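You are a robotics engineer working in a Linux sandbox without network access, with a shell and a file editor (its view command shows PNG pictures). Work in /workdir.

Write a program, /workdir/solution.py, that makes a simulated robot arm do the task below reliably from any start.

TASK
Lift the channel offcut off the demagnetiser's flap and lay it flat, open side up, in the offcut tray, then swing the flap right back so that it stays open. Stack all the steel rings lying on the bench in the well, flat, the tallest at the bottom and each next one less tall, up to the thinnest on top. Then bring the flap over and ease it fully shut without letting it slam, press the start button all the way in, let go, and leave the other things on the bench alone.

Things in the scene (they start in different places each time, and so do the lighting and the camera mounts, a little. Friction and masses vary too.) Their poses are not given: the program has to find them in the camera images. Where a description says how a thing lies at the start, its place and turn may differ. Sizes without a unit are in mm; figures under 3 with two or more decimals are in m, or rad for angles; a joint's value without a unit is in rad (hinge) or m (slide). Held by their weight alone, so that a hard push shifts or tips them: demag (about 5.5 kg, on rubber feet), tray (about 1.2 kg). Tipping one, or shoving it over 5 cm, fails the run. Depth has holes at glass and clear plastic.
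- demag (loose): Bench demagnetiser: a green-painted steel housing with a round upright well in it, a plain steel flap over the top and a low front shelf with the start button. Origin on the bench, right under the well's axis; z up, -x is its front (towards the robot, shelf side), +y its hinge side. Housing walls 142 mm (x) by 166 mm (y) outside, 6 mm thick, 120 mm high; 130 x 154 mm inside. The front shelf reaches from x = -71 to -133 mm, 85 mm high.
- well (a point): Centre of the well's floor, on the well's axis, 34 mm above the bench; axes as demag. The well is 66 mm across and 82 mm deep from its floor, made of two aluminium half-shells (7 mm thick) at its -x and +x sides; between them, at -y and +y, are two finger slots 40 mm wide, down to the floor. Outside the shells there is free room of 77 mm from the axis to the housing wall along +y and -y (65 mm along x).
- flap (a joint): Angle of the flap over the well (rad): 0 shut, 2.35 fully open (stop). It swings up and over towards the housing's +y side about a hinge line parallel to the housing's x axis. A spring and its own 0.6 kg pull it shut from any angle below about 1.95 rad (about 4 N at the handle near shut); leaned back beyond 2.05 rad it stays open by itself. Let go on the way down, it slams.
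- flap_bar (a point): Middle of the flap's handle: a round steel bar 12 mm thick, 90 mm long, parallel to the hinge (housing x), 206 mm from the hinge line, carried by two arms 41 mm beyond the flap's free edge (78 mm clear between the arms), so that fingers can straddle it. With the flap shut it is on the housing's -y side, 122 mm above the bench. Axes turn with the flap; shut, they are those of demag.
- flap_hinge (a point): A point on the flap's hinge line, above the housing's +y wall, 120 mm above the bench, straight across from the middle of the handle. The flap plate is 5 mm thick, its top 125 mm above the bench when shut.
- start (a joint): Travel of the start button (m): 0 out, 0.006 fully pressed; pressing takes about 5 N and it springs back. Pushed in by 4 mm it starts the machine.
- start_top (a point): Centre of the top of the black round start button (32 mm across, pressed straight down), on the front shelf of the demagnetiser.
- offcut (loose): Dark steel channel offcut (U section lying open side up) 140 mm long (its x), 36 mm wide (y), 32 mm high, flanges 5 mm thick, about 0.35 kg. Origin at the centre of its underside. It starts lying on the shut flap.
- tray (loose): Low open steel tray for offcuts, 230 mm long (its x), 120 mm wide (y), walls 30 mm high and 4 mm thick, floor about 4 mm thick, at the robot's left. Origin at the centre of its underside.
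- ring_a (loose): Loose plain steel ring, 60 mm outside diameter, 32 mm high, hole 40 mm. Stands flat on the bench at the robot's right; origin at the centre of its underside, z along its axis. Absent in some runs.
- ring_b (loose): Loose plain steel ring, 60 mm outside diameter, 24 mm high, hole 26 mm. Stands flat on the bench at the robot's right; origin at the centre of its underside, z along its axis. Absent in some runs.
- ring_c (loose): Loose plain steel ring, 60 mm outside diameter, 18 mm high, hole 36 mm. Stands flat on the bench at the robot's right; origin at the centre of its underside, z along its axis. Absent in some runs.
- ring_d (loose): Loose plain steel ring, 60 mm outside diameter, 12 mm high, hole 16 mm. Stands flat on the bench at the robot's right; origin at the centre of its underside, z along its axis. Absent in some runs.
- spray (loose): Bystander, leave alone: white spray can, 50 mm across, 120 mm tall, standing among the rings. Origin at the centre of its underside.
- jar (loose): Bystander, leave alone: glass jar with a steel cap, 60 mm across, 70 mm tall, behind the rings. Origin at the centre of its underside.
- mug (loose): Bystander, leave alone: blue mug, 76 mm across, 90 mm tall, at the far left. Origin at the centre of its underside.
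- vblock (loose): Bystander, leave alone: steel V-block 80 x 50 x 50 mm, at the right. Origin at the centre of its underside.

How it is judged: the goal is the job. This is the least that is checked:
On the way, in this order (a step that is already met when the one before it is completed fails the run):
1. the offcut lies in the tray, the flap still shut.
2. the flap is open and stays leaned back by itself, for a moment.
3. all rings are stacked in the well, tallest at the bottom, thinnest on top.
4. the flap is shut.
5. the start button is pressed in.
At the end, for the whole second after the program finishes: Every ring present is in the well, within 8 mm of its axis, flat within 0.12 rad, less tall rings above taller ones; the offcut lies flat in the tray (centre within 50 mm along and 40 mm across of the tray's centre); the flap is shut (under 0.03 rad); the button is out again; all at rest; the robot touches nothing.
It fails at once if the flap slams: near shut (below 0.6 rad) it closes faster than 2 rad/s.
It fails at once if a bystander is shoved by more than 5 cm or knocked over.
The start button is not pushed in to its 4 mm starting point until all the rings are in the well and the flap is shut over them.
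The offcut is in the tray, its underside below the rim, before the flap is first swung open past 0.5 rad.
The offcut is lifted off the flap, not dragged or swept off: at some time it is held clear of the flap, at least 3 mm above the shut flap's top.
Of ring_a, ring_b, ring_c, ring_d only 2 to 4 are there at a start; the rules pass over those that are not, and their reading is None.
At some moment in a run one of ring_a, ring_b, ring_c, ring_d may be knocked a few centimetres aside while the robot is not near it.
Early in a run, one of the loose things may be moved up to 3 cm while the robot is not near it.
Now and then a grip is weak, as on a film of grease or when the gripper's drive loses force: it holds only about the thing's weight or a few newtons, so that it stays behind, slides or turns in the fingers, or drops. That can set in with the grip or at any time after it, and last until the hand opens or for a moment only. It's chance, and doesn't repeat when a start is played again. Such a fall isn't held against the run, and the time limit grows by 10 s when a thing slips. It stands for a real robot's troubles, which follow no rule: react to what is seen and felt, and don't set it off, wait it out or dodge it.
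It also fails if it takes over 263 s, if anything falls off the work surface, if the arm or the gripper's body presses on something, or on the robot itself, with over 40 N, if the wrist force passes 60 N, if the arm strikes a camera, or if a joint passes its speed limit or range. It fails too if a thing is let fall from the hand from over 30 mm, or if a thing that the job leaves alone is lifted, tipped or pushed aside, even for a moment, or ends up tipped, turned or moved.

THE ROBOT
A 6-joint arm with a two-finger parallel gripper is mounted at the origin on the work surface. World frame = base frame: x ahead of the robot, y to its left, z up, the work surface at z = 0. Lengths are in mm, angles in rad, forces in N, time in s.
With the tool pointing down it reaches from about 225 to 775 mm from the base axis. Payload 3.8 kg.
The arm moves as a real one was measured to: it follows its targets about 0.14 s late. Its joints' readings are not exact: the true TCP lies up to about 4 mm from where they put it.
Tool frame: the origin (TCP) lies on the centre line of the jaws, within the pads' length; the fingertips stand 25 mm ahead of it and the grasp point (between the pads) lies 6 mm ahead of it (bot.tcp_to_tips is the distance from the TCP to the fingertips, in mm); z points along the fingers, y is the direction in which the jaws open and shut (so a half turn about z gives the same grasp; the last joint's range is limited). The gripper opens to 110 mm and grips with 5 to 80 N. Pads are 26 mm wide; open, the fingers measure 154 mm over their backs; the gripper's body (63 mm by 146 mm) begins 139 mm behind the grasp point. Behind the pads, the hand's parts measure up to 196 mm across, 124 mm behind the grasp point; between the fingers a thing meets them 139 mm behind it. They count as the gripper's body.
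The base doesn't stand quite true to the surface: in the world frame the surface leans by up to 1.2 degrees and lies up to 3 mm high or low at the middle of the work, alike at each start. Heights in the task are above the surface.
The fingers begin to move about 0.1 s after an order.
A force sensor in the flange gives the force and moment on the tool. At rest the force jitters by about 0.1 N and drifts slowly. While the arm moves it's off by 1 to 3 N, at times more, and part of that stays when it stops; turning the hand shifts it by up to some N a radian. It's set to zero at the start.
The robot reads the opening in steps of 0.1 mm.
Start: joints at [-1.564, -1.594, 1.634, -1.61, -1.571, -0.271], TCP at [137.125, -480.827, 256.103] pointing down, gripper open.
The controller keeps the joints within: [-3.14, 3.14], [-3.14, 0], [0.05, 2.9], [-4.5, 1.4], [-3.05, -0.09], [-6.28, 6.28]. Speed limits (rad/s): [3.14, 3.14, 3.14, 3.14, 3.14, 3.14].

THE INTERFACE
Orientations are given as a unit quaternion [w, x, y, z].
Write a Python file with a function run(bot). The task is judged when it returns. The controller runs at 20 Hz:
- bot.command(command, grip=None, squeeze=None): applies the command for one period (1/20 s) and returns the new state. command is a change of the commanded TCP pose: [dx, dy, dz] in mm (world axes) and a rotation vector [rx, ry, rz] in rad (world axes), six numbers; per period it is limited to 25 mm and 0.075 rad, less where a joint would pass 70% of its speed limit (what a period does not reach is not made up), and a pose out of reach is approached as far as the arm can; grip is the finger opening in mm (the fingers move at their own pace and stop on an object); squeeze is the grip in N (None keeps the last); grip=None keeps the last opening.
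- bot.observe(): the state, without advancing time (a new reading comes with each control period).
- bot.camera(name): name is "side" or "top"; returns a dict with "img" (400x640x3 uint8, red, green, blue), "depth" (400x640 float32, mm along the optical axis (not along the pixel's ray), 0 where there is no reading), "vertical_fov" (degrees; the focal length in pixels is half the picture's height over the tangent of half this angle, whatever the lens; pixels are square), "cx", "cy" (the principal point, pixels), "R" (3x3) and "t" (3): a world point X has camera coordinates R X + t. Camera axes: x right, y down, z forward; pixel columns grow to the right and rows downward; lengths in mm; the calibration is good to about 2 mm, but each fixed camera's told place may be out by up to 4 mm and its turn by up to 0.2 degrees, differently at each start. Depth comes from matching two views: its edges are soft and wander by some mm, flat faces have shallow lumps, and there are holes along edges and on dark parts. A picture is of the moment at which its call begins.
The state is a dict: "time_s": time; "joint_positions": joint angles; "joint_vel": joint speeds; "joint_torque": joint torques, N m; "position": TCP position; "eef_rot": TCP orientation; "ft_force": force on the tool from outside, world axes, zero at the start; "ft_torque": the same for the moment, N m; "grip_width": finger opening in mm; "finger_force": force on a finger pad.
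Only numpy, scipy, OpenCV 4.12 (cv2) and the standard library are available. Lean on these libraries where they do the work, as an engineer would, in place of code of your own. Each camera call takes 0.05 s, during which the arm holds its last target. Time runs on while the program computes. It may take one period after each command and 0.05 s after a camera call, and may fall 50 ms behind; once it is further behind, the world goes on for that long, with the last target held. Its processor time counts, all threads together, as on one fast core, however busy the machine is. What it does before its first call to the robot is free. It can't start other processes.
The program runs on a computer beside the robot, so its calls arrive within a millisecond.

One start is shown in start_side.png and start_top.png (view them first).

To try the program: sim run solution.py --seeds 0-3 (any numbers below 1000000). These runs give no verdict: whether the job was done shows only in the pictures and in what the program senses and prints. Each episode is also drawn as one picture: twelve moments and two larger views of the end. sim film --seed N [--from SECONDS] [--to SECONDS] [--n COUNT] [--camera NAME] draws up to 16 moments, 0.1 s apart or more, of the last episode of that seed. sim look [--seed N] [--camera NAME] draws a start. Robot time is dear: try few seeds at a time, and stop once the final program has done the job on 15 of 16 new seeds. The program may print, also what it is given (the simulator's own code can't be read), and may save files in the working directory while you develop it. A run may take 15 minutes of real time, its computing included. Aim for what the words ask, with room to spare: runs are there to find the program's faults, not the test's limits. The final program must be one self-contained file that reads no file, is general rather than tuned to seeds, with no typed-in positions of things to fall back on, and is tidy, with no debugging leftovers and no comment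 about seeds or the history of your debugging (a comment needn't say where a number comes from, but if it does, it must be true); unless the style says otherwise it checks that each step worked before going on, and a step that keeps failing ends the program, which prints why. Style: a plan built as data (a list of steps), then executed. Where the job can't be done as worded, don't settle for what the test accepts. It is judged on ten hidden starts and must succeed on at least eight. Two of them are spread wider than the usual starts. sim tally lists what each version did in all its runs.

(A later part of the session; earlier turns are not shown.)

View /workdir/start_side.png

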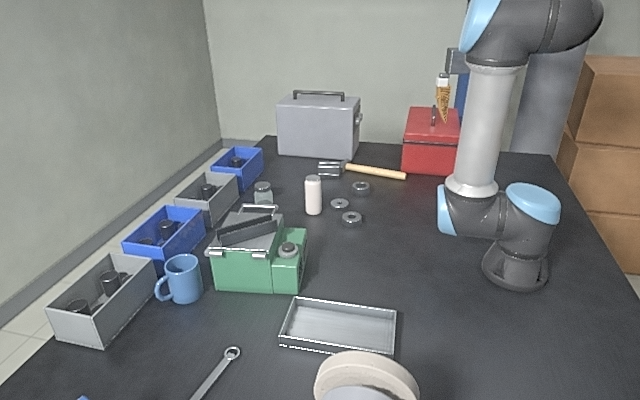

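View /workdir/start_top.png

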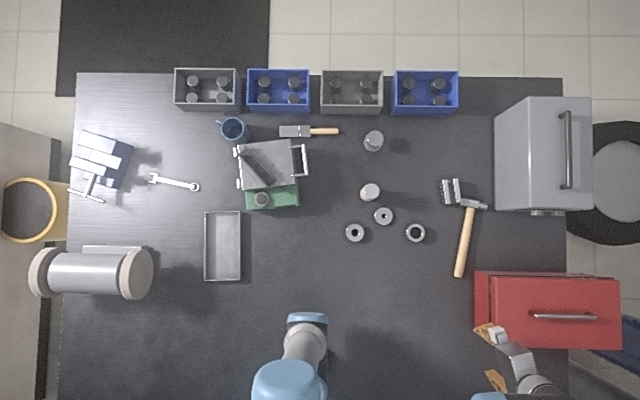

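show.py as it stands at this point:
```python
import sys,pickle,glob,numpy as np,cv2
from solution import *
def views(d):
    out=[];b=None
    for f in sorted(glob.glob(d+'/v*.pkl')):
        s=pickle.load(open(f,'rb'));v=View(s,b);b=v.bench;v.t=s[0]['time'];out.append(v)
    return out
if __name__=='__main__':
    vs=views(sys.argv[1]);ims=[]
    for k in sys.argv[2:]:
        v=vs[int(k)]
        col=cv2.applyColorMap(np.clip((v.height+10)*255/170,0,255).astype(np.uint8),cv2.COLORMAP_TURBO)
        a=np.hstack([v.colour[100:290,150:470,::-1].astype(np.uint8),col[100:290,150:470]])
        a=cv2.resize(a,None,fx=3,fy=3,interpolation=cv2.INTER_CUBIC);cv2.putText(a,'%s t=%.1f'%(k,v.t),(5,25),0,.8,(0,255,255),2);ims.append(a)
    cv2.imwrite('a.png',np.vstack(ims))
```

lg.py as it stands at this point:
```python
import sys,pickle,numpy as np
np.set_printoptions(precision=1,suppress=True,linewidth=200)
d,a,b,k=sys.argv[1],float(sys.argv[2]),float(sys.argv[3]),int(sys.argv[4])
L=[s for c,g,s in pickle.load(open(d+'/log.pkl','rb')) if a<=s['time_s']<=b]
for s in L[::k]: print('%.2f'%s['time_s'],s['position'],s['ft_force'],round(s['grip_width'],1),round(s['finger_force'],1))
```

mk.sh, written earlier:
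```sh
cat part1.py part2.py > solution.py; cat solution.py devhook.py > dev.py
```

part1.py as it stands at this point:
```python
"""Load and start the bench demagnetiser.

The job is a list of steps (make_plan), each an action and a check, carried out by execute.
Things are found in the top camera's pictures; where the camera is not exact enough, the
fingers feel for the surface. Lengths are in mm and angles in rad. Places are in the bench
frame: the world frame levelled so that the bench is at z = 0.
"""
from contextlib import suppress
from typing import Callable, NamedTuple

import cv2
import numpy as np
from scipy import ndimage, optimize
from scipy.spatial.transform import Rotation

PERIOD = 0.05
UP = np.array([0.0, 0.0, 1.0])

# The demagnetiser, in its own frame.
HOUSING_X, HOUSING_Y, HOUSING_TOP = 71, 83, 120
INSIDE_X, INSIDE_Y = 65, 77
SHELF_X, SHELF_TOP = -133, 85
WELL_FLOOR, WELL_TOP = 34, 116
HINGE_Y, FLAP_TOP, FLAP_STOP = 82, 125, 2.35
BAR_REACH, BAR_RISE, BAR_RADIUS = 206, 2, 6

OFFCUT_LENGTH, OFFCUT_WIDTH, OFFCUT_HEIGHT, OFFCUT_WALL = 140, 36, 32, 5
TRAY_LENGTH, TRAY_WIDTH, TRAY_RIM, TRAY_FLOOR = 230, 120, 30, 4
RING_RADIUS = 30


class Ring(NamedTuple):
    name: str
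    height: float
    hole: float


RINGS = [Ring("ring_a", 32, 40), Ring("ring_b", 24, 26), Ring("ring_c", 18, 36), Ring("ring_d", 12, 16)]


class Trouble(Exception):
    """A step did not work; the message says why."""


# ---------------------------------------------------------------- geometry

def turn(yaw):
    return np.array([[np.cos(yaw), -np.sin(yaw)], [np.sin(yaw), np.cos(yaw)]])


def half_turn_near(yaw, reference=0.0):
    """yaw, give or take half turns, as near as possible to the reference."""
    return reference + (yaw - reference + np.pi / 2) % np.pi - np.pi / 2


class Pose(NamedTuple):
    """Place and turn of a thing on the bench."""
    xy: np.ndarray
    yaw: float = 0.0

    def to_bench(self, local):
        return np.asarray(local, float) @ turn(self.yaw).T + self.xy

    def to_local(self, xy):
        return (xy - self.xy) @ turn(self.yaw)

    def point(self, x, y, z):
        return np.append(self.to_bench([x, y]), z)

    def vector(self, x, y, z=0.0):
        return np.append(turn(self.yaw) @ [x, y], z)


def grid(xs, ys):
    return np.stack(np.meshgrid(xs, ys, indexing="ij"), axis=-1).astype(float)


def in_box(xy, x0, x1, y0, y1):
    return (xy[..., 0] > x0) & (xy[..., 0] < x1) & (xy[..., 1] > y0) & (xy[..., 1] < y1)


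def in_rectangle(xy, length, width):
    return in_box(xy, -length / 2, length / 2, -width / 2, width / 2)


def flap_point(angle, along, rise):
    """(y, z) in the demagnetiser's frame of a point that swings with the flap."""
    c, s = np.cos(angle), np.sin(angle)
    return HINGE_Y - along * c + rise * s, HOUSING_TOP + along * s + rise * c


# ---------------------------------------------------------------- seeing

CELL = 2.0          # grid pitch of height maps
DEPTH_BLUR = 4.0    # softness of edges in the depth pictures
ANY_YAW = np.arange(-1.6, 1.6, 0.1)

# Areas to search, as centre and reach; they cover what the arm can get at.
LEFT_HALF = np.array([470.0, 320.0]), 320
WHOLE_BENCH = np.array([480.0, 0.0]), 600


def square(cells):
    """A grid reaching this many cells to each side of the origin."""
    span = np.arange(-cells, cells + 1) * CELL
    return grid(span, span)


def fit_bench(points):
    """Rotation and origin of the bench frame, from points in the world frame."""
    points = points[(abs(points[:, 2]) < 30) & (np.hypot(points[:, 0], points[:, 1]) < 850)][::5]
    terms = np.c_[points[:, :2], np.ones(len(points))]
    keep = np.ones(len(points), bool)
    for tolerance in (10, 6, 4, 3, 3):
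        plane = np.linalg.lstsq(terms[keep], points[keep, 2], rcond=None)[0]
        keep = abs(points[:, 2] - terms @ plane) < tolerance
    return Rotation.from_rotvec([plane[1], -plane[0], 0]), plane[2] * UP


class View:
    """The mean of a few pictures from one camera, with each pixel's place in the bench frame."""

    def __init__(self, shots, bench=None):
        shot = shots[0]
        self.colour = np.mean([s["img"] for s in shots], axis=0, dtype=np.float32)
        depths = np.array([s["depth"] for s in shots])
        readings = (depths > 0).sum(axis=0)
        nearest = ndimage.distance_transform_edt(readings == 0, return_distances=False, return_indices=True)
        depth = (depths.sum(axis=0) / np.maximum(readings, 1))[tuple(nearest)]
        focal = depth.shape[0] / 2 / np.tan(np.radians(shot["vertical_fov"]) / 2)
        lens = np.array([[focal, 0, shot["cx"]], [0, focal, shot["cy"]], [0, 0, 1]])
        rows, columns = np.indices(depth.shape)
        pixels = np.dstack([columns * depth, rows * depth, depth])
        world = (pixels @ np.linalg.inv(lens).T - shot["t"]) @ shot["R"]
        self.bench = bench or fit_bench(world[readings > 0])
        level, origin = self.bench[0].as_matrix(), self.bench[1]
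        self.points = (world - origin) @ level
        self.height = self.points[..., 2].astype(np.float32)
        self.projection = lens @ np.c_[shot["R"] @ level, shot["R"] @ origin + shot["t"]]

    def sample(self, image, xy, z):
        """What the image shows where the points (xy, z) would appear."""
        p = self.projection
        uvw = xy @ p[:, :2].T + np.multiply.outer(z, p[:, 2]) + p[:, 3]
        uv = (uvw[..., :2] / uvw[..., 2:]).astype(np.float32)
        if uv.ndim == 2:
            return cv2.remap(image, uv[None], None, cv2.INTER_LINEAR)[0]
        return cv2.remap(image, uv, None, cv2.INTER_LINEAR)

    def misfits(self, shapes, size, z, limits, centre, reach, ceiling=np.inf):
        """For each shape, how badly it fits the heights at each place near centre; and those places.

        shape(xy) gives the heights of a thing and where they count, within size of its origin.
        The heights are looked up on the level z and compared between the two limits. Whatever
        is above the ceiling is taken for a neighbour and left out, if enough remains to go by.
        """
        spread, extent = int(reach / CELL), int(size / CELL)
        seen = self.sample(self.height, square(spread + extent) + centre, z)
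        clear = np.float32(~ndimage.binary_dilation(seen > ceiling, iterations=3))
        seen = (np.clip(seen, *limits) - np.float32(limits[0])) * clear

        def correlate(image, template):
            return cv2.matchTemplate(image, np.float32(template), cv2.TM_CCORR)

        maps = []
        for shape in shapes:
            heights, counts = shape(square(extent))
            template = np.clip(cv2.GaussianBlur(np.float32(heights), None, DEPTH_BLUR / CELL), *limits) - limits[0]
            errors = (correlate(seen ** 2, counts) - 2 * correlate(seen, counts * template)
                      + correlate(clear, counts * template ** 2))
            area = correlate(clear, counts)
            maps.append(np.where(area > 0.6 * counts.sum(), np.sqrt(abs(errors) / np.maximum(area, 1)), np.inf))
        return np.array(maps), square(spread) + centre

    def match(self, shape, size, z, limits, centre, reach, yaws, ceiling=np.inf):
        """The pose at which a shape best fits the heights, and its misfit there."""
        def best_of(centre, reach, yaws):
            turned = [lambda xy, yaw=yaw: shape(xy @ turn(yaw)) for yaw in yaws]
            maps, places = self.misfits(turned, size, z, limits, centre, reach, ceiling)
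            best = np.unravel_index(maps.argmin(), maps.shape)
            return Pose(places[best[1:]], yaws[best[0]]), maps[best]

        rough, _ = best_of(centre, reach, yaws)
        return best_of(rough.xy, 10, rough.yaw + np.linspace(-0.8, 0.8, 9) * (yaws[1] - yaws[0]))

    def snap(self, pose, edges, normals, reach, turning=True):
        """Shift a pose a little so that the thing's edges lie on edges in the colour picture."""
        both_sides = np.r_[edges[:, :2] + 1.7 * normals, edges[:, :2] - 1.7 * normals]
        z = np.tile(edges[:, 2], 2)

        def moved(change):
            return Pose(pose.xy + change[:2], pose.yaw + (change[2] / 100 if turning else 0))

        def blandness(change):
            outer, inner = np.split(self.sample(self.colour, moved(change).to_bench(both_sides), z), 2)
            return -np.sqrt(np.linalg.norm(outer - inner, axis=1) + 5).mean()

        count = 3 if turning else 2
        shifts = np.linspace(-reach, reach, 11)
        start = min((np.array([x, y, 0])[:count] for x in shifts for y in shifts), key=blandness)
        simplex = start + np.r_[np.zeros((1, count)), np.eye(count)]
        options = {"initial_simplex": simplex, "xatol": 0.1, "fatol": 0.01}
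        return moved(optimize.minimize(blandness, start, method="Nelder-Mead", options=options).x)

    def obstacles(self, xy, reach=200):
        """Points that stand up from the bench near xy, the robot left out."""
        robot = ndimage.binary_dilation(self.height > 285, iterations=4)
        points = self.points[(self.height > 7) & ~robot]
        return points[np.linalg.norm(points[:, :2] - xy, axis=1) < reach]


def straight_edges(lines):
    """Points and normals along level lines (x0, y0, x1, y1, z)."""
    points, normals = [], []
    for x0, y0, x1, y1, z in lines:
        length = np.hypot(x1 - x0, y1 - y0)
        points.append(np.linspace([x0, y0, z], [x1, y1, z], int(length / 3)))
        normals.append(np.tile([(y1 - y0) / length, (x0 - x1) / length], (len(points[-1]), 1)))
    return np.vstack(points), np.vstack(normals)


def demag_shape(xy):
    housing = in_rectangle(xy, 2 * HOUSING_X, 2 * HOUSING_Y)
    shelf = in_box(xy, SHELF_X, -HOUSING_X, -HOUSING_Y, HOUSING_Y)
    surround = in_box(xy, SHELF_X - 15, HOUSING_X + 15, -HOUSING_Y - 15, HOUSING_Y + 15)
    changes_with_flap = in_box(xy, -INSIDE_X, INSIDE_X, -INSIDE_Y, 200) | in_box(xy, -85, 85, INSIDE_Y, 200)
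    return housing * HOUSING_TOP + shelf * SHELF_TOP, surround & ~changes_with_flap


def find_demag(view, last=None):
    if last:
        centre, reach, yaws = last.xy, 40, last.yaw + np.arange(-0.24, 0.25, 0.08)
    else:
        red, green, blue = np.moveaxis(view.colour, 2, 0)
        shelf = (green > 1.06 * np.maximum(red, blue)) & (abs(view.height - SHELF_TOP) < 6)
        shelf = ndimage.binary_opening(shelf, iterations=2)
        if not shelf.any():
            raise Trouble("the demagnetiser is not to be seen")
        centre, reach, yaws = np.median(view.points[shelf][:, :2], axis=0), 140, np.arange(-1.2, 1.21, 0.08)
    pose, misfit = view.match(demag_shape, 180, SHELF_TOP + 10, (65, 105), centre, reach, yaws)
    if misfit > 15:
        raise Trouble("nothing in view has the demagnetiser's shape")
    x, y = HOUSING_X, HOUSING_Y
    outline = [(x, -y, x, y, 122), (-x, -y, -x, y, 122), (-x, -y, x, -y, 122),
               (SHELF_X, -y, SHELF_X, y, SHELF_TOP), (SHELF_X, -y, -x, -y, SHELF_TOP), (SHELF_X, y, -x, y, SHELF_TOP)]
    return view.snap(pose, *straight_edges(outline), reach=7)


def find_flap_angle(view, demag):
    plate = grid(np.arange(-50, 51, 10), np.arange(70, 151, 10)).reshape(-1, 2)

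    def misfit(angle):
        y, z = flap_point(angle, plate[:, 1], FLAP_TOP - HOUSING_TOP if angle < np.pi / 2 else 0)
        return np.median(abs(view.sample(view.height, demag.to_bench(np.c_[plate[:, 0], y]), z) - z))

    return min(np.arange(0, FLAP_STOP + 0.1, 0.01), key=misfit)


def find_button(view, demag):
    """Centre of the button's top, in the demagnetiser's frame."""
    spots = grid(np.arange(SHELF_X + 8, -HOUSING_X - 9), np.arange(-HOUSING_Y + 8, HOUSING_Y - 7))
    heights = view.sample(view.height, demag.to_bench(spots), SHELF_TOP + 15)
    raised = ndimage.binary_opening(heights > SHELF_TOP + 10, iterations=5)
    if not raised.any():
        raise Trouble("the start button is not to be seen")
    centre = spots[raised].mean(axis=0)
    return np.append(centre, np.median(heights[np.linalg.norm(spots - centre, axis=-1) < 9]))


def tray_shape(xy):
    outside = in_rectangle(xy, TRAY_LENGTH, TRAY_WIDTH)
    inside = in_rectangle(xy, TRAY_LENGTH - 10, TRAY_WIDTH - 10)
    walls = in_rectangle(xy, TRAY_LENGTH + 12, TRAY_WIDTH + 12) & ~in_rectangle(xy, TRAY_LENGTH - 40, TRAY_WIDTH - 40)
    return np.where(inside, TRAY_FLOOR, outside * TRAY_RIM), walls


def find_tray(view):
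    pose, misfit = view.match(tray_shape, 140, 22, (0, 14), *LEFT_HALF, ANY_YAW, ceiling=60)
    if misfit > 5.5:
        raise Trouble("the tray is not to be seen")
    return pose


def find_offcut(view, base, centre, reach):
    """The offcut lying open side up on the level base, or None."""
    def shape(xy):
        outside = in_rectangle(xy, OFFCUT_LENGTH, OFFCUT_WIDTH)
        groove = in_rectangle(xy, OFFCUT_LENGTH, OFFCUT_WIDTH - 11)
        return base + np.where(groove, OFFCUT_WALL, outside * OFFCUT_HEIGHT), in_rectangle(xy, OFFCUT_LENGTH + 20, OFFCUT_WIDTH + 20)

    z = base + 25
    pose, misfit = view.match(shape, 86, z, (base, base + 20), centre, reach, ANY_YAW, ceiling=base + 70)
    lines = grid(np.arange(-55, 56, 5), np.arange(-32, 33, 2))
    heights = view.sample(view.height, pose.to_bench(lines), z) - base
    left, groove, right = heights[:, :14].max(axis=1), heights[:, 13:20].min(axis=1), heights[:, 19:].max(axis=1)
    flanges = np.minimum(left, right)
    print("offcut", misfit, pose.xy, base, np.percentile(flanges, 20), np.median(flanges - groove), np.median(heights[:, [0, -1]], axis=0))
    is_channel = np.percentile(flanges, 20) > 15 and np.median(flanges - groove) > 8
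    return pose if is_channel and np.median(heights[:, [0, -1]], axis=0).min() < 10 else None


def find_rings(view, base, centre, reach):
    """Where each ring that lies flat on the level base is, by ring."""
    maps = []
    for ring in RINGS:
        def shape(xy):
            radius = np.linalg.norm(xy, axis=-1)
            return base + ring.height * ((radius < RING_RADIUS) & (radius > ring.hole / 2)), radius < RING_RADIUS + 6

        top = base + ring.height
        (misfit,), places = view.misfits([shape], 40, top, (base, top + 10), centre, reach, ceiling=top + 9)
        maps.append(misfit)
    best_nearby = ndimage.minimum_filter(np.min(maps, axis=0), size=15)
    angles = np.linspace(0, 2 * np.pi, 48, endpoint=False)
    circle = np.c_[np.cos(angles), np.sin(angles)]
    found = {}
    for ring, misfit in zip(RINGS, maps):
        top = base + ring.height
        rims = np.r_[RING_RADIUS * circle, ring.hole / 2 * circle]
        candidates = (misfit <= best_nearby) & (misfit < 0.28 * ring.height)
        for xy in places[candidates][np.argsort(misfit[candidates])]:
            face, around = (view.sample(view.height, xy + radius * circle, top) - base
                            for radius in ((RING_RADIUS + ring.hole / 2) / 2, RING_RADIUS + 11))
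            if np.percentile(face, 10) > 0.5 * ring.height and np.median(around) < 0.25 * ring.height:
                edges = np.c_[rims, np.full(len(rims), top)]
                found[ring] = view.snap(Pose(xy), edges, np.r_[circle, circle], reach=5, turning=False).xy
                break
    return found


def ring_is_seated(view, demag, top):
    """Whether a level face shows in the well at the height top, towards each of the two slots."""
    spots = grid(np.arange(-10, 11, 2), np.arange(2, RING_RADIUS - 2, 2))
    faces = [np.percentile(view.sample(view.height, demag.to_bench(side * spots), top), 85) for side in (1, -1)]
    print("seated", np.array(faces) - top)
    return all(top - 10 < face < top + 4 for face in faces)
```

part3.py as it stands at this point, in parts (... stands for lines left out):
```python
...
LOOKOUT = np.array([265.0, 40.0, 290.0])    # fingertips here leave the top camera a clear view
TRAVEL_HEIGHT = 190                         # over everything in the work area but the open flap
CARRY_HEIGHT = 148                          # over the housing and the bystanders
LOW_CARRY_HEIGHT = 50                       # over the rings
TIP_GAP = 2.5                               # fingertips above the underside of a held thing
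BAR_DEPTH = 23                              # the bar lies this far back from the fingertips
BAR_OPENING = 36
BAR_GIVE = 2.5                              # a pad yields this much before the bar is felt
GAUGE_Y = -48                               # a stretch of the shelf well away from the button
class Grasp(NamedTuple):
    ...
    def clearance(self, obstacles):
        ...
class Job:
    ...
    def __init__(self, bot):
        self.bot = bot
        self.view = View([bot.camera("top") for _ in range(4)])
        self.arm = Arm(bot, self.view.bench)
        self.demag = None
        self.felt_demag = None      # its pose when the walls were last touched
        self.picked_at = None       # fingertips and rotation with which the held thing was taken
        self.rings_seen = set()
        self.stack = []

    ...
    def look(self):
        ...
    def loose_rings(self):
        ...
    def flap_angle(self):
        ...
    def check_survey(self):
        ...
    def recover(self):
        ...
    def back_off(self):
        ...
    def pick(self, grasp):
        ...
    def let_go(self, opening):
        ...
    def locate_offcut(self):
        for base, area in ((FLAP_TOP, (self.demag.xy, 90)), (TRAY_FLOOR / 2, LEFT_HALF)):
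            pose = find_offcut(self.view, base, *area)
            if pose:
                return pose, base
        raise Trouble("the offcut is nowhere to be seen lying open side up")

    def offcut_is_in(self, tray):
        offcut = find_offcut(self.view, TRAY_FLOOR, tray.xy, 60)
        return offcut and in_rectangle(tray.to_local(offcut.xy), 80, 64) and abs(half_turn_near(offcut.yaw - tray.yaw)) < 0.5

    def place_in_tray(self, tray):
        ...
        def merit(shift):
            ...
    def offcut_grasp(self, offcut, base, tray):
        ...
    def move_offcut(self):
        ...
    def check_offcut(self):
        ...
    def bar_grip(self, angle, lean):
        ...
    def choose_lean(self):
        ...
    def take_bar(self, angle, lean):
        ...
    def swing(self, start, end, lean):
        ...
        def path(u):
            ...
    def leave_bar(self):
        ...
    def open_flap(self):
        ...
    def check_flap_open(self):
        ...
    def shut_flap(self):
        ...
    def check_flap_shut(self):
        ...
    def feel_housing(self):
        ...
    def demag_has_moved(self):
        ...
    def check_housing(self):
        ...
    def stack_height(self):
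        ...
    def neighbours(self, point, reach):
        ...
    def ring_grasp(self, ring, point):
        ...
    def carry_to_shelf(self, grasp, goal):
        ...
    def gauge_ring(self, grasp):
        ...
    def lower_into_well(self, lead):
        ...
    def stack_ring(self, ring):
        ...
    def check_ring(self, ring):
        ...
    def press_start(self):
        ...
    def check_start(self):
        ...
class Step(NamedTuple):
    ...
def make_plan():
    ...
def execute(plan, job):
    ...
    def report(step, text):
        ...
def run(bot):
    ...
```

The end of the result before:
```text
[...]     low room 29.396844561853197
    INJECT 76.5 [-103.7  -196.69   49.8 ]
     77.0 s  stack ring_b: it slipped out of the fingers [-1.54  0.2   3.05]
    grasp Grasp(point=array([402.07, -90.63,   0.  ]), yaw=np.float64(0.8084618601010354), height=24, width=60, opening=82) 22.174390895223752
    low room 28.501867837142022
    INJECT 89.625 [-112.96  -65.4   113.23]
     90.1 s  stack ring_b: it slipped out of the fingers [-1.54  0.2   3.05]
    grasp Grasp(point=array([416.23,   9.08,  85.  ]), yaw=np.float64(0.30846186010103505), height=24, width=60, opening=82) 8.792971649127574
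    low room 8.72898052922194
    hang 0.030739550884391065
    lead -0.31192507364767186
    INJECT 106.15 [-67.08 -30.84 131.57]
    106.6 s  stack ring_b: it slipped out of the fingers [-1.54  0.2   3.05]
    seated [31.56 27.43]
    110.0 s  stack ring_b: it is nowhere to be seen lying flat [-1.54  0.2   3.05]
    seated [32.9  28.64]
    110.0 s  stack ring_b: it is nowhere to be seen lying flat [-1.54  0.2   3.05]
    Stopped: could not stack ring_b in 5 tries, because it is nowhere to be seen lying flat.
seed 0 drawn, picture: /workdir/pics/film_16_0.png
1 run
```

```bash
cd /workdir; python3 - <<'E'
from show import *
vs=views('data/run_270274521');v=vs[-1];d=find_demag(v)
xy=d.to_bench(grid(np.arange(90,-140,-.4),np.arange(110,-110,-.4)))
cv2.imwrite('a.png',np.hstack([v.sample(v.colour,xy,95).astype(np.uint8)[...,::-1],cv2.applyColorMap(np.clip((v.sample(v.height,xy,95)-30)*2.2,0,255).astype(np.uint8),cv2.COLORMAP_TURBO)]))
E
sim film --seed 0 --from 105.8 --to 107.3 --n 8
```

View /workdir/a.png

```text
picture: /workdir/pics/part_1_0.png
```

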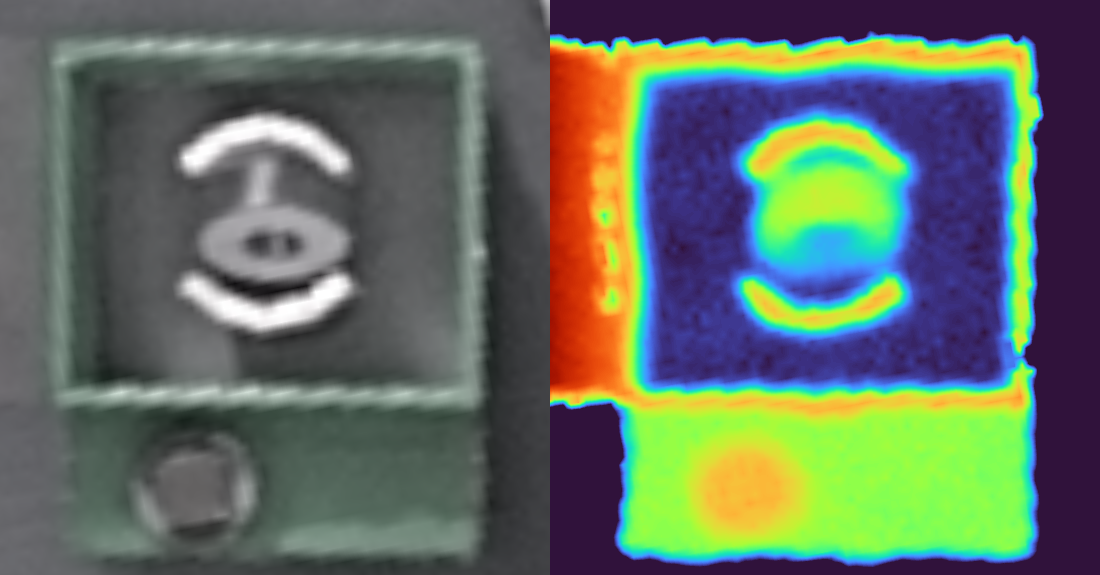

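```bash
cd /workdir; python3 - <<'E'
s=open('part1.py').read()
s=s.replace('''    def sample(self, image''','''    def since(self, earlier):
        """This view with heights counted from what an earlier one shows, so that only new things stand out."""
        change = copy(self)
        change.height = self.height - earlier.height
        return change

    def sample(self, image''').replace('from typing','from copy import copy\nfrom typing')
s=s.replace("    pose, misfit = view.match(shape, 86","    pose, _ = view.match(shape, 86")
a=s.index('    print("offcut", misfit');b=s.index('    is_channel')
s=s[:a]+s[b:]
open('part1.py','w').write(s)
s=open('part3.py').read()
s=s.replace('''        for base, area in ((FLAP_TOP, (self.demag.xy, 90)), (TRAY_FLOOR / 2, LEFT_HALF)):
            pose = find_offcut(self.view, base, *area)
            if pose:
                return pose, base
''','''        """The offcut's pose and the height of what it lies on: the flap or, once dropped, the bench or tray."""
        if pose := find_offcut(self.view, FLAP_TOP, self.demag.xy, 90):
            return pose, FLAP_TOP
        if pose := find_offcut(self.view.since(self.first_view), 0, *LEFT_HALF):
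            return pose, TRAY_FLOOR / 2
''').replace("find_offcut(self.view, TRAY_FLOOR, tray.xy, 60)","find_offcut(self.view.since(self.first_view), 0, tray.xy, 60)").replace('''        self.view = View([bot.camera("top") for _ in range(4)])''','''        self.view = self.first_view = View([bot.camera("top") for _ in range(4)])''')
open('part3.py','w').write(s)
E
sh mk.sh; python3 - <<'E'
from show import *
for r,ks in (('603574327',[1,2]),('810362489',[1,2]),('859691683',[2,3]),('270274521',[2,3])):
    vs=views('data/run_'+r)
    for k in ks: print(r,k,find_offcut(vs[k].since(vs[0]),0,*LEFT_HALF))
E
sim run dev.py --seeds 5-10 2>&1 | grep -v 'walls\|z err'
```

```text
603574327 1 None
603574327 2 Pose(xy=array([544., 322.]), yaw=np.float64(-0.07999999999999874))
810362489 1 None
810362489 2 Pose(xy=array([412., 410.]), yaw=np.float64(-0.09999999999999876))
859691683 2 Pose(xy=array([490., 288.]), yaw=np.float64(-0.039999999999998696))
859691683 3 Pose(xy=array([488., 286.]), yaw=np.float64(-0.09999999999999876))
270274521 2 Pose(xy=array([496., 274.]), yaw=np.float64(0.04000000000000136))
270274521 3 Pose(xy=array([476., 382.]), yaw=np.float64(-0.09999999999999876))
seed 5: ran (120.02 s, 3.23 s of it while the program computed)
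  peaks (forces smoothed over 0.04 s; joint_speed as a share of its limit): {'wrist_N': 32.01, 'joint_speed': 0.56}
  printed:
    data/run_771787501
      3.4 s  survey the bench: done [0. 0. 0.]
    tray shift [0. 0.] 20.0
    offcut grasp Grasp(point=array([481.01, 159.51, 125.  ]), yaw=np.float64(-0.7399999999999993), height=32, width=36, opening=70) inf
     21.9 s  lay the offcut in the tray: done [0.   0.   1.02]
    lean clearance 93.25151465018453
    bar error [0.03 0.36 0.31]
     41.6 s  open the flap: done [0.05 0.62 1.02]
     58.6 s  find the well by touch: done [ 3.42 10.74  1.02]
    grasp Grasp(point=array([ 659.03, -128.43,    0.  ]), yaw=np.float64(-0.09528622359419697), height=32, width=60, opening=82) 65.39606225008414
    low room 17.95145707421401
    hang 0.9142614210850581
    lead 1.5540458803050488
    insert 0 0 [496.52 156.93  37.53] 36.5
    seated [-25.66  -4.08]
     85.9 s  stack ring_a: it is not lying flat on top of the stack [ 3.42 10.74  1.02]
    seated [-24.57  -4.94]
     85.9 s  stack ring_a: it is nowhere to be seen lying flat [ 3.42 10.74  1.02]
    seated [-25.34  -4.7 ]
     85.9 s  stack ring_a: it is nowhere to be seen lying flat [ 3.42 10.74  1.02]
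    103.0 s  stack ring_a: the demagnetiser moved meanwhile [4.12 1.37 1.02]
    118.0 s  stack ring_a: the demagnetiser moved meanwhile [ 1.96 -4.16  1.02]
    Stopped: could not stack ring_a in 5 tries, because the demagnetiser moved meanwhile.
seed 6: ran (143.41 s, 2.86 s of it while the program computed)
  peaks (forces smoothed over 0.04 s; joint_speed as a share of its limit): {'wrist_N': 17.1, 'joint_speed': 0.57}
  printed:
    data/run_33470911
      3.4 s  survey the bench: done [0. 0. 0.]
    tray shift [10.  0.] 19.0
    offcut grasp Grasp(point=array([610.85, 186.07, 125.  ]), yaw=np.float64(-0.2799999999999989), height=32, width=36, opening=70) inf
     22.6 s  lay the offcut in the tray: done [0.   0.   4.16]
    lean clearance 155.38391849648985
    bar error [0.04 0.71 0.6 ]
     42.6 s  open the flap: done [0.07 1.22 4.16]
     58.9 s  find the well by touch: done [3.35 0.54 4.16]
    grasp Grasp(point=array([ 466.56, -136.52,    0.  ]), yaw=np.float64(-0.053237878300915226), height=32, width=60, opening=82) 59.42671441316662
    low room 28.070270277518397
    hang 0.8063780458065679
    lead -0.44748245529292136
    insert 0 0 [594.6  180.12  37.54] 36.5
    seated [-4.27 -7.32]
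     85.4 s  stack ring_a: done [3.35 0.54 4.16]
     85.4 s  stack ring_b: not there [3.35 0.54 4.16]
    grasp Grasp(point=array([ 636.86, -292.03,    0.  ]), yaw=np.float64(-0.05323787830091517), height=18, width=60, opening=82) 29.467512506257997
    low room -5.307831589654228
    hang 0.5571390300030146
    lead -0.02943881816171261
    insert 0 0 [594.48 180.17  69.48] 68.5
    seated [-3.11 -2.63]
    110.4 s  stack ring_c: done [3.35 0.54 4.16]
    110.4 s  stack ring_d: not there [3.35 0.54 4.16]
    lean clearance 154.5328682885424
    bar error [ 0.04  0.81 -0.  ]
    133.4 s  shut the flap: done [3.35 0.54 4.16]
    button [490.89 213.95 106.49] [491.21 214.04 101.26]
    button after [-106.23   27.93  106.12]
    141.8 s  press start: done [3.35 0.54 4.16]
    Finished.
seed 7: ran (163.15 s, 2.6 s of it while the program computed)
  peaks (forces smoothed over 0.04 s; joint_speed as a share of its limit): {'wrist_N': 14.68, 'joint_speed': 0.56}
  printed:
    data/run_117517456
      3.4 s  survey the bench: done [0. 0. 0.]
    tray shift [0. 0.] 20.0
    offcut grasp Grasp(point=array([536.33,  95.74, 125.  ]), yaw=np.float64(0.34000000000000163), height=32, width=36, opening=70) inf
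     21.5 s  lay the offcut in the tray: done [0.  0.  1.9]
    lean clearance 90.24811075464277
    bar error [0.17 1.58 1.34]
     40.9 s  open the flap: done [0.29 2.7  1.9 ]
     56.7 s  find the well by touch: done [1.25 2.09 1.9 ]
    grasp Grasp(point=array([ 609.94, -378.9 ,    0.  ]), yaw=np.float64(-0.905936156897201), height=32, width=60, opening=82) 23.15274944014717
    low room -25.413491822237113
    hang 0.941885222853287
    lead 3.4342249175950914
    insert 0 0 [541.15  74.29  37.48] 36.5
    seated [-3.53 -4.88]
     84.6 s  stack ring_a: done [1.25 2.09 1.9 ]
    grasp Grasp(point=array([ 433.31, -415.38,    0.  ]), yaw=np.float64(-0.10418994526311243), height=24, width=60, opening=82) 34.248282727331045
    low room 29.494224732332974
    hang 1.0612361367854817
    lead -0.5389846279157515
    insert 0 0 [544.12  73.99  69.38] 68.5
    seated [-0.5 -0.5]
    109.5 s  stack ring_b: done [1.25 2.09 1.9 ]
    109.5 s  stack ring_c: not there [1.25 2.09 1.9 ]
    grasp Grasp(point=array([ 675.45, -236.86,    0.  ]), yaw=np.float64(-0.10717317532058622), height=12, width=60, opening=82) 67.50572774057044
    low room 29.275049632687463
    hang 1.1164960961219492
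    lead 1.4952927569888281
    insert 0 0 [542.68  74.15  93.46] 92.5
    seated [1.56 0.41]
    131.1 s  stack ring_d: done [1.25 2.09 1.9 ]
    lean clearance 90.3071632859851
    bar error [ 0.17  1.63 -0.  ]
    153.4 s  shut the flap: done [1.25 2.09 1.9 ]
    button [443.47 113.35 107.24] [443.72 113.36 101.58]
    button after [-104.29   29.19  107.76]
    161.4 s  press start: done [1.25 2.09 1.9 ]
    Finished.
seed 8: ran (138.93 s, 2.98 s of it while the program computed)
  peaks (forces smoothed over 0.04 s; joint_speed as a share of its limit): {'wrist_N': 17.49, 'joint_speed': 0.57}
  printed:
    data/run_400390644
      3.4 s  survey the bench: done [0. 0. 0.]
    tray shift [0. 0.] 20.0
    offcut grasp Grasp(point=array([546.71,  32.27, 125.  ]), yaw=np.float64(-0.07999999999999874), height=32, width=36, opening=70) inf
     21.9 s  lay the offcut in the tray: done [0.   0.   1.27]
    lean clearance 32.43827855386383
    bar error [-0.3   2.67  2.26]
     41.2 s  open the flap: done [-0.52  4.56  1.27]
     57.4 s  find the well by touch: done [3.07 3.69 1.27]
    grasp Grasp(point=array([ 632.08, -122.19,    0.  ]), yaw=np.float64(-0.2844784998035481), height=32, width=60, opening=82) 22.283952947453326
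    low room 12.514908877952063
    hang 0.7057812557701766
    lead 1.583885262429403
    insert 0 0 [537.17  36.7   37.58] 36.5
    seated [-4.39 -6.04]
     83.7 s  stack ring_a: done [3.07 3.69 1.27]
     83.7 s  stack ring_b: not there [3.07 3.69 1.27]
    grasp Grasp(point=array([ 417.66, -330.2 ,    0.  ]), yaw=np.float64(0.1151277403127611), height=18, width=60, opening=82) 110.61008987208007
    low room 28.84081000218799
    hang 0.7805609200194823
    lead -0.5442379275335198
    insert 0 0 [538.74  36.92  69.59] 68.5
    seated [-4.26 -5.3 ]
    107.0 s  stack ring_c: done [3.07 3.69 1.27]
    107.0 s  stack ring_d: not there [3.07 3.69 1.27]
    lean clearance 31.377822409324807
    bar error [-0.15  1.25 -0.  ]
    129.3 s  shut the flap: done [3.07 3.69 1.27]
    button [431.32  52.94 107.53] [431.63  52.9  101.3 ]
    button after [-105.47   28.85  107.59]
    137.3 s  press start: done [3.07 3.69 1.27]
    Finished.
seed 9: ran (184.97 s, 3.22 s of it while the program computed)
  peaks (forces smoothed over 0.04 s; joint_speed as a share of its limit): {'wrist_N': 15.54, 'joint_speed': 0.57}
  printed:
    data/run_91038355
      3.4 s  survey the bench: done [0. 0. 0.]
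    tray shift [0. 0.] 20.0
    offcut grasp Grasp(point=array([652.43, 118.83, 125.  ]), yaw=np.float64(0.700000000000002), height=32, width=36, opening=70) inf
     22.9 s  lay the offcut in the tray: done [0.   0.   3.86]
    lean clearance 69.6103352212856
    bar error [-0.13  1.16  0.98]
     43.0 s  open the flap: done [-0.22  1.98  3.86]
     58.9 s  find the well by touch: done [-3.23  2.2   3.86]
    grasp Grasp(point=array([561.15, -94.25,   0.  ]), yaw=np.float64(0.609139713523614), height=32, width=60, opening=82) 24.550796054555967
    low room 30.771762354095742
    hang 0.922775728627002
    lead -2.2021209247223688
    insert 0 0 [651.48  93.88  37.7 ] 36.5
    seated [-3.68 -7.08]
     85.1 s  stack ring_a: done [-3.23  2.2   3.86]
    grasp Grasp(point=array([ 660.59, -261.61,    0.  ]), yaw=np.float64(0.10576972620547566), height=24, width=60, opening=82) 64.91017017325936
    low room 33.449922393175754
    hang 0.7116979895954643
    lead 0.6210784179834552
    insert 0 0 [649.14  93.64  69.42] 68.5
    seated [-0.44 -1.85]
    109.6 s  stack ring_b: done [-3.23  2.2   3.86]
    grasp Grasp(point=array([ 403.24, -339.07,    0.  ]), yaw=np.float64(0.10704737617258754), height=18, width=60, opening=82) 96.49249448345395
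    low room -5.965358275112528
    hang 0.9934022487178709
    lead -0.744041467603093
    insert 0 0 [650.51  93.76  93.71] 92.5
    seated [-2.48 -3.91]
    132.3 s  stack ring_c: done [-3.23  2.2   3.86]
    grasp Grasp(point=array([ 327.81, -151.64,    0.  ]), yaw=np.float64(0.10744002350650125), height=12, width=60, opening=82) 153.68634770191446
    low room 32.252515336169026
    hang 0.5853074742447575
    lead -0.5948723431042751
    insert 0 0 [650.39  93.75 111.33] 110.5
    seated [0.13 0.26]
    152.1 s  stack ring_d: done [-3.23  2.2   3.86]
    lean clearance 70.89834075365206
    bar error [-0.13  1.21 -0.  ]
    174.7 s  shut the flap: done [-3.23  2.2   3.86]
    button [542.89 113.51 107.72] [543.17 113.54 101.09]
    button after [-105.67   30.24  108.14]
    183.3 s  press start: done [-3.23  2.2   3.86]
    Finished.
seed 10: ran (144.46 s, 2.91 s of it while the program computed)
  peaks (forces smoothed over 0.04 s; joint_speed as a share of its limit): {'wrist_N': 9.91, 'joint_speed': 0.56}
  printed:
    data/run_641282137
      3.4 s  survey the bench: done [0. 0. 0.]
    tray shift [0. 0.] 20.0
    offcut grasp Grasp(point=array([589.84,  63.95, 125.  ]), yaw=np.float64(0.34000000000000163), height=32, width=36, opening=70) inf
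     22.5 s  lay the offcut in the tray: done [0.   0.   1.81]
    lean clearance 81.85349502705614
    bar error [0.1 0.7 0.6]
     42.3 s  open the flap: done [0.17 1.2  1.81]
     58.2 s  find the well by touch: done [1.37 0.13 1.81]
    grasp Grasp(point=array([ 638.22, -114.19,    0.  ]), yaw=np.float64(-0.1378865299336914), height=32, width=60, opening=82) 24.137181003278517
    low room 23.464859547130438
    hang 1.3366762319577816
    lead 1.6284773882664598
    insert 0 0 [591.7   85.97  38.02] 36.5
    seated [-3.18 -6.59]
     84.7 s  stack ring_a: done [1.37 0.13 1.81]
     84.7 s  stack ring_b: not there [1.37 0.13 1.81]
    grasp Grasp(point=array([ 567.75, -299.33,    0.  ]), yaw=np.float64(-0.13771531629517716), height=18, width=60, opening=82) 28.431248934624833
     91.7 s  stack ring_c: the fingers closed to 54.8 mm, not 60 mm [1.37 0.13 1.81]
    grasp Grasp(point=array([ 568.51, -295.1 ,    0.  ]), yaw=np.float64(-0.13698651489057034), height=18, width=60, opening=82) 27.97085675458014
    103.3 s  stack ring_c: the fingers closed to 54.9 mm, not 60 mm [1.37 0.13 1.81]
    grasp Grasp(point=array([ 569.25, -290.73,    0.  ]), yaw=np.float64(-0.13661359096033862), height=18, width=60, opening=82) 28.096922916698404
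    115.0 s  stack ring_c: the fingers closed to 54.9 mm, not 60 mm [1.37 0.13 1.81]
    grasp Grasp(point=array([ 570.1, -286.4,    0. ]), yaw=np.float64(-0.13274219178338387), height=18, width=60, opening=82) 29.3811442672472
    126.5 s  stack ring_c: the fingers closed to 54.8 mm, not 60 mm [1.37 0.13 1.81]
    grasp Grasp(point=array([ 570.6 , -282.12,    0.  ]), yaw=np.float64(-0.13591171881504752), height=18, width=60, opening=82) 28.466763671262328
    138.2 s  stack ring_c: the fingers closed to 54.9 mm, not 60 mm [1.37 0.13 1.81]
    Stopped: could not stack ring_c in 5 tries, because the fingers closed to 54.9 mm, not 60 mm.
seed 5 drawn, picture: /workdir/pics/film_22_5.png
seed 6 drawn, picture: /workdir/pics/film_22_6.png
seed 7 drawn, picture: /workdir/pics/film_22_7.png
seed 8 drawn, picture: /workdir/pics/film_22_8.png
seed 9 drawn, picture: /workdir/pics/film_22_9.png
seed 10 drawn, picture: /workdir/pics/film_22_10.png
6 run
```

```bash
cd /workdir; python3 - <<'E'
from show import *
np.set_printoptions(precision=1,suppress=True,linewidth=200)
for d in sorted(glob.glob('data/run_*')):
    L=[s for c,g,s in pickle.load(open(d+'/log.pkl','rb'))]
    w=np.array([s['grip_width'] for s in L]);f=np.array([s['finger_force'] for s in L])
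    l,n=ndimage.label(f>13)
    print(d,[(round(np.median(w[l==k]),1),round(np.ptp(w[l==k][2:]),1)) for k in range(1,n+1) if (l==k).sum()>5])
vs=views('data/run_771787501');d=None;ims=[]
for v in vs:
    d=find_demag(v,d);print(v.t,d)
d=find_demag(vs[2])
xy=d.to_bench(grid(np.arange(90,-140,-.4),np.arange(110,-110,-.4)))
v=vs[4];ims+=[v.sample(v.colour,xy,120).astype(np.uint8)[...,::-1],cv2.applyColorMap(np.clip((v.sample(v.height,xy,120)-30)*2.2,0,255).astype(np.uint8),cv2.COLORMAP_TURBO)]
vs=views('data/run_641282137');v=vs[5]
xy=grid(np.arange(115,-115,-.4),np.arange(110,-110,-.4))+[567.75,-299.33]
ims2=[v.sample(v.colour,xy,18).astype(np.uint8)[...,::-1],cv2.applyColorMap(np.clip((v.sample(v.height,xy,18))*6,0,255).astype(np.uint8),cv2.COLORMAP_TURBO)]
ims2=[cv2.circle(i.copy(),(275,287),75,(0,0,255)) for i in ims2]
cv2.imwrite('a.png',np.vstack([np.hstack(ims),np.hstack(ims2)]))
E
python3 lg.py data/run_641282137 90.3 92.2 1
```

View /workdir/a.png

```text
data/run_117517456 [(np.float64(34.0), np.float64(0.0)), (np.float64(9.4), np.float64(0.0)), (np.float64(56.9), np.float64(0.0)), (np.float64(56.2), np.float64(0.0)), (np.float64(55.7), np.float64(0.1)), (np.float64(9.4), np.float64(0.0))]
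data/run_270274521 [(np.float64(33.9), np.float64(0.1)), (np.float64(2.7), np.float64(0.4)), (np.float64(8.5), np.float64(0.2)), (np.float64(55.7), np.float64(0.0)), (np.float64(55.7), np.float64(0.0)), (np.float64(55.7), np.float64(0.0)), (np.float64(52.6), np.float64(3.1))]
data/run_33470911 [(np.float64(34.0), np.float64(0.1)), (np.float64(9.4), np.float64(0.0)), (np.float64(57.6), np.float64(0.0)), (np.float64(56.1), np.float64(0.0)), (np.float64(9.4), np.float64(0.0))]
data/run_400390644 [(np.float64(34.2), np.float64(0.0)), (np.float64(9.4), np.float64(0.0)), (np.float64(57.6), np.float64(0.0)), (np.float64(57.0), np.float64(0.0)), (np.float64(9.4), np.float64(0.0))]
data/run_437559458 [(np.float64(33.8), np.float64(0.0))]
data/run_473168109 [(np.float64(33.8), np.float64(0.0)), (np.float64(9.4), np.float64(0.0)), (np.float64(57.2), np.float64(0.0)), (np.float64(56.8), np.float64(0.0)), (np.float64(55.9), np.float64(0.0)), (np.float64(9.4), np.float64(0.0))]
data/run_598694293 [(np.float64(34.0), np.float64(0.0)), (np.float64(9.4), np.float64(0.0)), (np.float64(57.1), np.float64(0.0)), (np.float64(56.1), np.float64(0.0)), (np.float64(9.4), np.float64(0.0))]
data/run_603574327 [(np.float64(34.0), np.float64(0.1)), (np.float64(9.4), np.float64(0.0)), (np.float64(56.7), np.float64(0.0)), (np.float64(56.2), np.float64(0.0)), (np.float64(56.9), np.float64(0.0)), (np.float64(9.4), np.float64(0.0))]
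data/run_623492985 [(np.float64(34.2), np.float64(0.1)), (np.float64(9.4), np.float64(0.0)), (np.float64(56.6), np.float64(0.0)), (np.float64(57.0), np.float64(0.0)), (np.float64(9.4), np.float64(0.0))]
data/run_641282137 [(np.float64(33.9), np.float64(0.1)), (np.float64(9.4), np.float64(0.0)), (np.float64(57.6), np.float64(0.0)), (np.float64(54.8), np.float64(2.2)), (np.float64(54.9), np.float64(1.6)), (np.float64(54.9), np.float64(1.6)), (np.float64(54.8), np.float64(1.6)), (np.float64(54.9), np.float64(1.6))]
data/run_768759743 [(np.float64(34.0), np.float64(0.1)), (np.float64(9.4), np.float64(0.0)), (np.float64(56.3), np.float64(0.0)), (np.float64(57.5), np.float64(0.0)), (np.float64(57.7), np.float64(0.0)), (np.float64(56.2), np.float64(0.0)), (np.float64(56.9), np.float64(0.1)), (np.float64(9.4), np.float64(0.0))]
data/run_771787501 [(np.float64(34.2), np.float64(0.1)), (np.float64(9.4), np.float64(0.0)), (np.float64(56.3), np.float64(0.0)), (np.float64(103.7), np.float64(0.1))]
data/run_810362489 [(np.float64(34.0), np.float64(0.1)), (np.float64(9.4), np.float64(0.0)), (np.float64(57.3), np.float64(0.0)), (np.float64(56.9), np.float64(0.0)), (np.float64(56.2), np.float64(0.0)), (np.float64(9.4), np.float64(0.0))]
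data/run_859691683 [(np.float64(34.0), np.float64(0.0)), (np.float64(38.3), np.float64(0.8)), (np.float64(39.3), np.float64(1.5))]
data/run_91038355 [(np.float64(33.9), np.float64(0.1)), (np.float64(9.4), np.float64(0.0)), (np.float64(56.4), np.float64(0.0)), (np.float64(56.2), np.float64(0.0)), (np.float64(56.2), np.float64(0.0)), (np.float64(56.1), np.float64(0.0)), (np.float64(9.4), np.float64(0.0))]
0.05 Pose(xy=array([498.8, 167.3]), yaw=np.float64(-0.08571340602180649))
3.4583 Pose(xy=array([498.9, 167.5]), yaw=np.float64(-0.08469484016736539))
21.9083 Pose(xy=array([498.9, 167.7]), yaw=np.float64(-0.08395892840737575))
41.675 Pose(xy=array([498.1, 156.7]), yaw=np.float64(-0.095358935284315))
58.6417 Pose(xy=array([498.1, 156.7]), yaw=np.float64(-0.09582351831003827))
85.975 Pose(xy=array([498.1, 156.8]), yaw=np.float64(-0.09503128302957085))
86.2667 Pose(xy=array([498. , 156.4]), yaw=np.float64(-0.0955087493075772))
86.6917 Pose(xy=array([498.1, 156.7]), yaw=np.float64(-0.09619170447489335))
87.1167 Pose(xy=array([498. , 156.4]), yaw=np.float64(-0.09611511021995665))
103.0583 Pose(xy=array([500.6, 162.1]), yaw=np.float64(-0.07965143727328307))
103.3583 Pose(xy=array([501.7, 179.5]), yaw=np.float64(-0.063662040556679))
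118.1 Pose(xy=array([501.8, 177.7]), yaw=np.float64(-0.05419144292316341))
118.4 Pose(xy=array([500.7, 162.4]), yaw=np.float64(-0.07715247338973913))
90.32 [ 568.8 -298.8   30.5] [ 3.9  2.1 -0.4] 82.0 0.0
90.37 [ 568.8 -298.8   30.1] [4.1 1.7 0.6] 82.0 0.0
90.42 [ 568.8 -298.8   29.7] [3.6 2.1 0.8] 82.0 0.0
90.47 [ 568.8 -298.8   29.3] [3.6 2.1 1. ] 82.0 0.0
90.52 [ 568.8 -298.9   28.9] [3.8 1.9 0.1] 82.0 0.0
90.57 [ 568.8 -298.9   28.5] [3.5 1.6 1.4] 82.0 0.3
90.62 [ 568.8 -298.9   28.2] [3.4 2.  3.1] 82.0 1.4
90.67 [ 568.9 -299.    28. ] [3.  2.7 5.7] 82.0 2.4
90.72 [ 568.9 -299.    27.7] [2.5 3.3 7.3] 82.0 3.6
90.77 [ 568.9 -299.    27.8] [2.1 3.3 6.3] 82.0 3.1
90.82 [ 568.9 -299.    28.2] [2.6 2.9 3.6] 82.0 1.5
90.87 [ 568.8 -298.9   28.7] [4.  1.8 0.8] 82.0 0.0
90.92 [ 568.9 -298.9   29.5] [4.7 1.4 0.1] 82.0 0.0
90.97 [ 568.9 -298.9   30.1] [3.9 1.8 0.1] 82.0 0.0
91.02 [ 568.9 -298.9   30.5] [4.2 1.5 0.4] 82.0 0.0
91.07 [ 568.9 -299.    30.7] [ 4.5  1.6 -0.2] 79.4 0.0
91.12 [ 568.9 -299.    30.8] [ 4.3  1.7 -0.1] 75.9 0.0
91.17 [ 568.9 -298.9   30.8] [ 4.2  1.6 -0.1] 72.1 0.0
91.22 [ 568.9 -299.    30.8] [4.1 0.8 0. ] 68.2 0.2
91.27 [ 568.9 -299.    30.8] [4.5 1.5 0.1] 64.2 0.1
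91.32 [ 568.9 -299.    30.8] [ 4.3  2.4 -0. ] 60.1 0.7
91.37 [ 568.9 -298.9   30.8] [ 4.3  1.2 -0.1] 57.0 35.0
91.42 [ 568.9 -298.9   30.8] [ 4.4  1.5 -0. ] 57.0 35.0
91.47 [ 568.9 -298.9   30.8] [ 4.6  1.3 -0.2] 57.0 35.0
91.52 [ 568.9 -298.9   30.8] [4.4 1.3 0. ] 55.0 35.3
91.57 [ 568.9 -299.    30.8] [ 4.3  1.4 -0.3] 54.8 35.0
91.62 [ 568.9 -299.    30.8] [4.3 1.4 0.1] 54.8 35.0
91.67 [ 568.9 -299.    30.8] [ 4.3  1.6 -0.2] 54.8 35.0
91.72 [ 568.9 -299.    30.8] [4.4 1.5 0.1] 54.8 35.0
91.77 [ 568.9 -299.    30.8] [ 4.2  1.4 -0.1] 54.8 35.0
91.82 [ 568.9 -299.    30.8] [4.  1.2 0.1] 54.8 35.0
91.87 [ 568.9 -298.9   30.8] [ 4.1  1.4 -0. ] 54.8 35.0
91.92 [ 568.9 -298.9   30.8] [4.1 1.2 0.3] 55.7 24.2
91.97 [ 568.9 -298.9   30.8] [4.4 1.5 0. ] 56.3 17.8
92.02 [ 568.9 -298.9   30.8] [4.3 1.5 0.2] 57.0 12.7
92.07 [ 568.9 -298.9   30.8] [4.4 1.5 0.5] 57.7 8.6
92.12 [ 568.9 -298.9   30.8] [4.1 1.5 0.2] 58.4 5.3
92.17 [ 568.9 -298.9   30.8] [ 4.2  1.1 -0.1] 59.0 2.9
```

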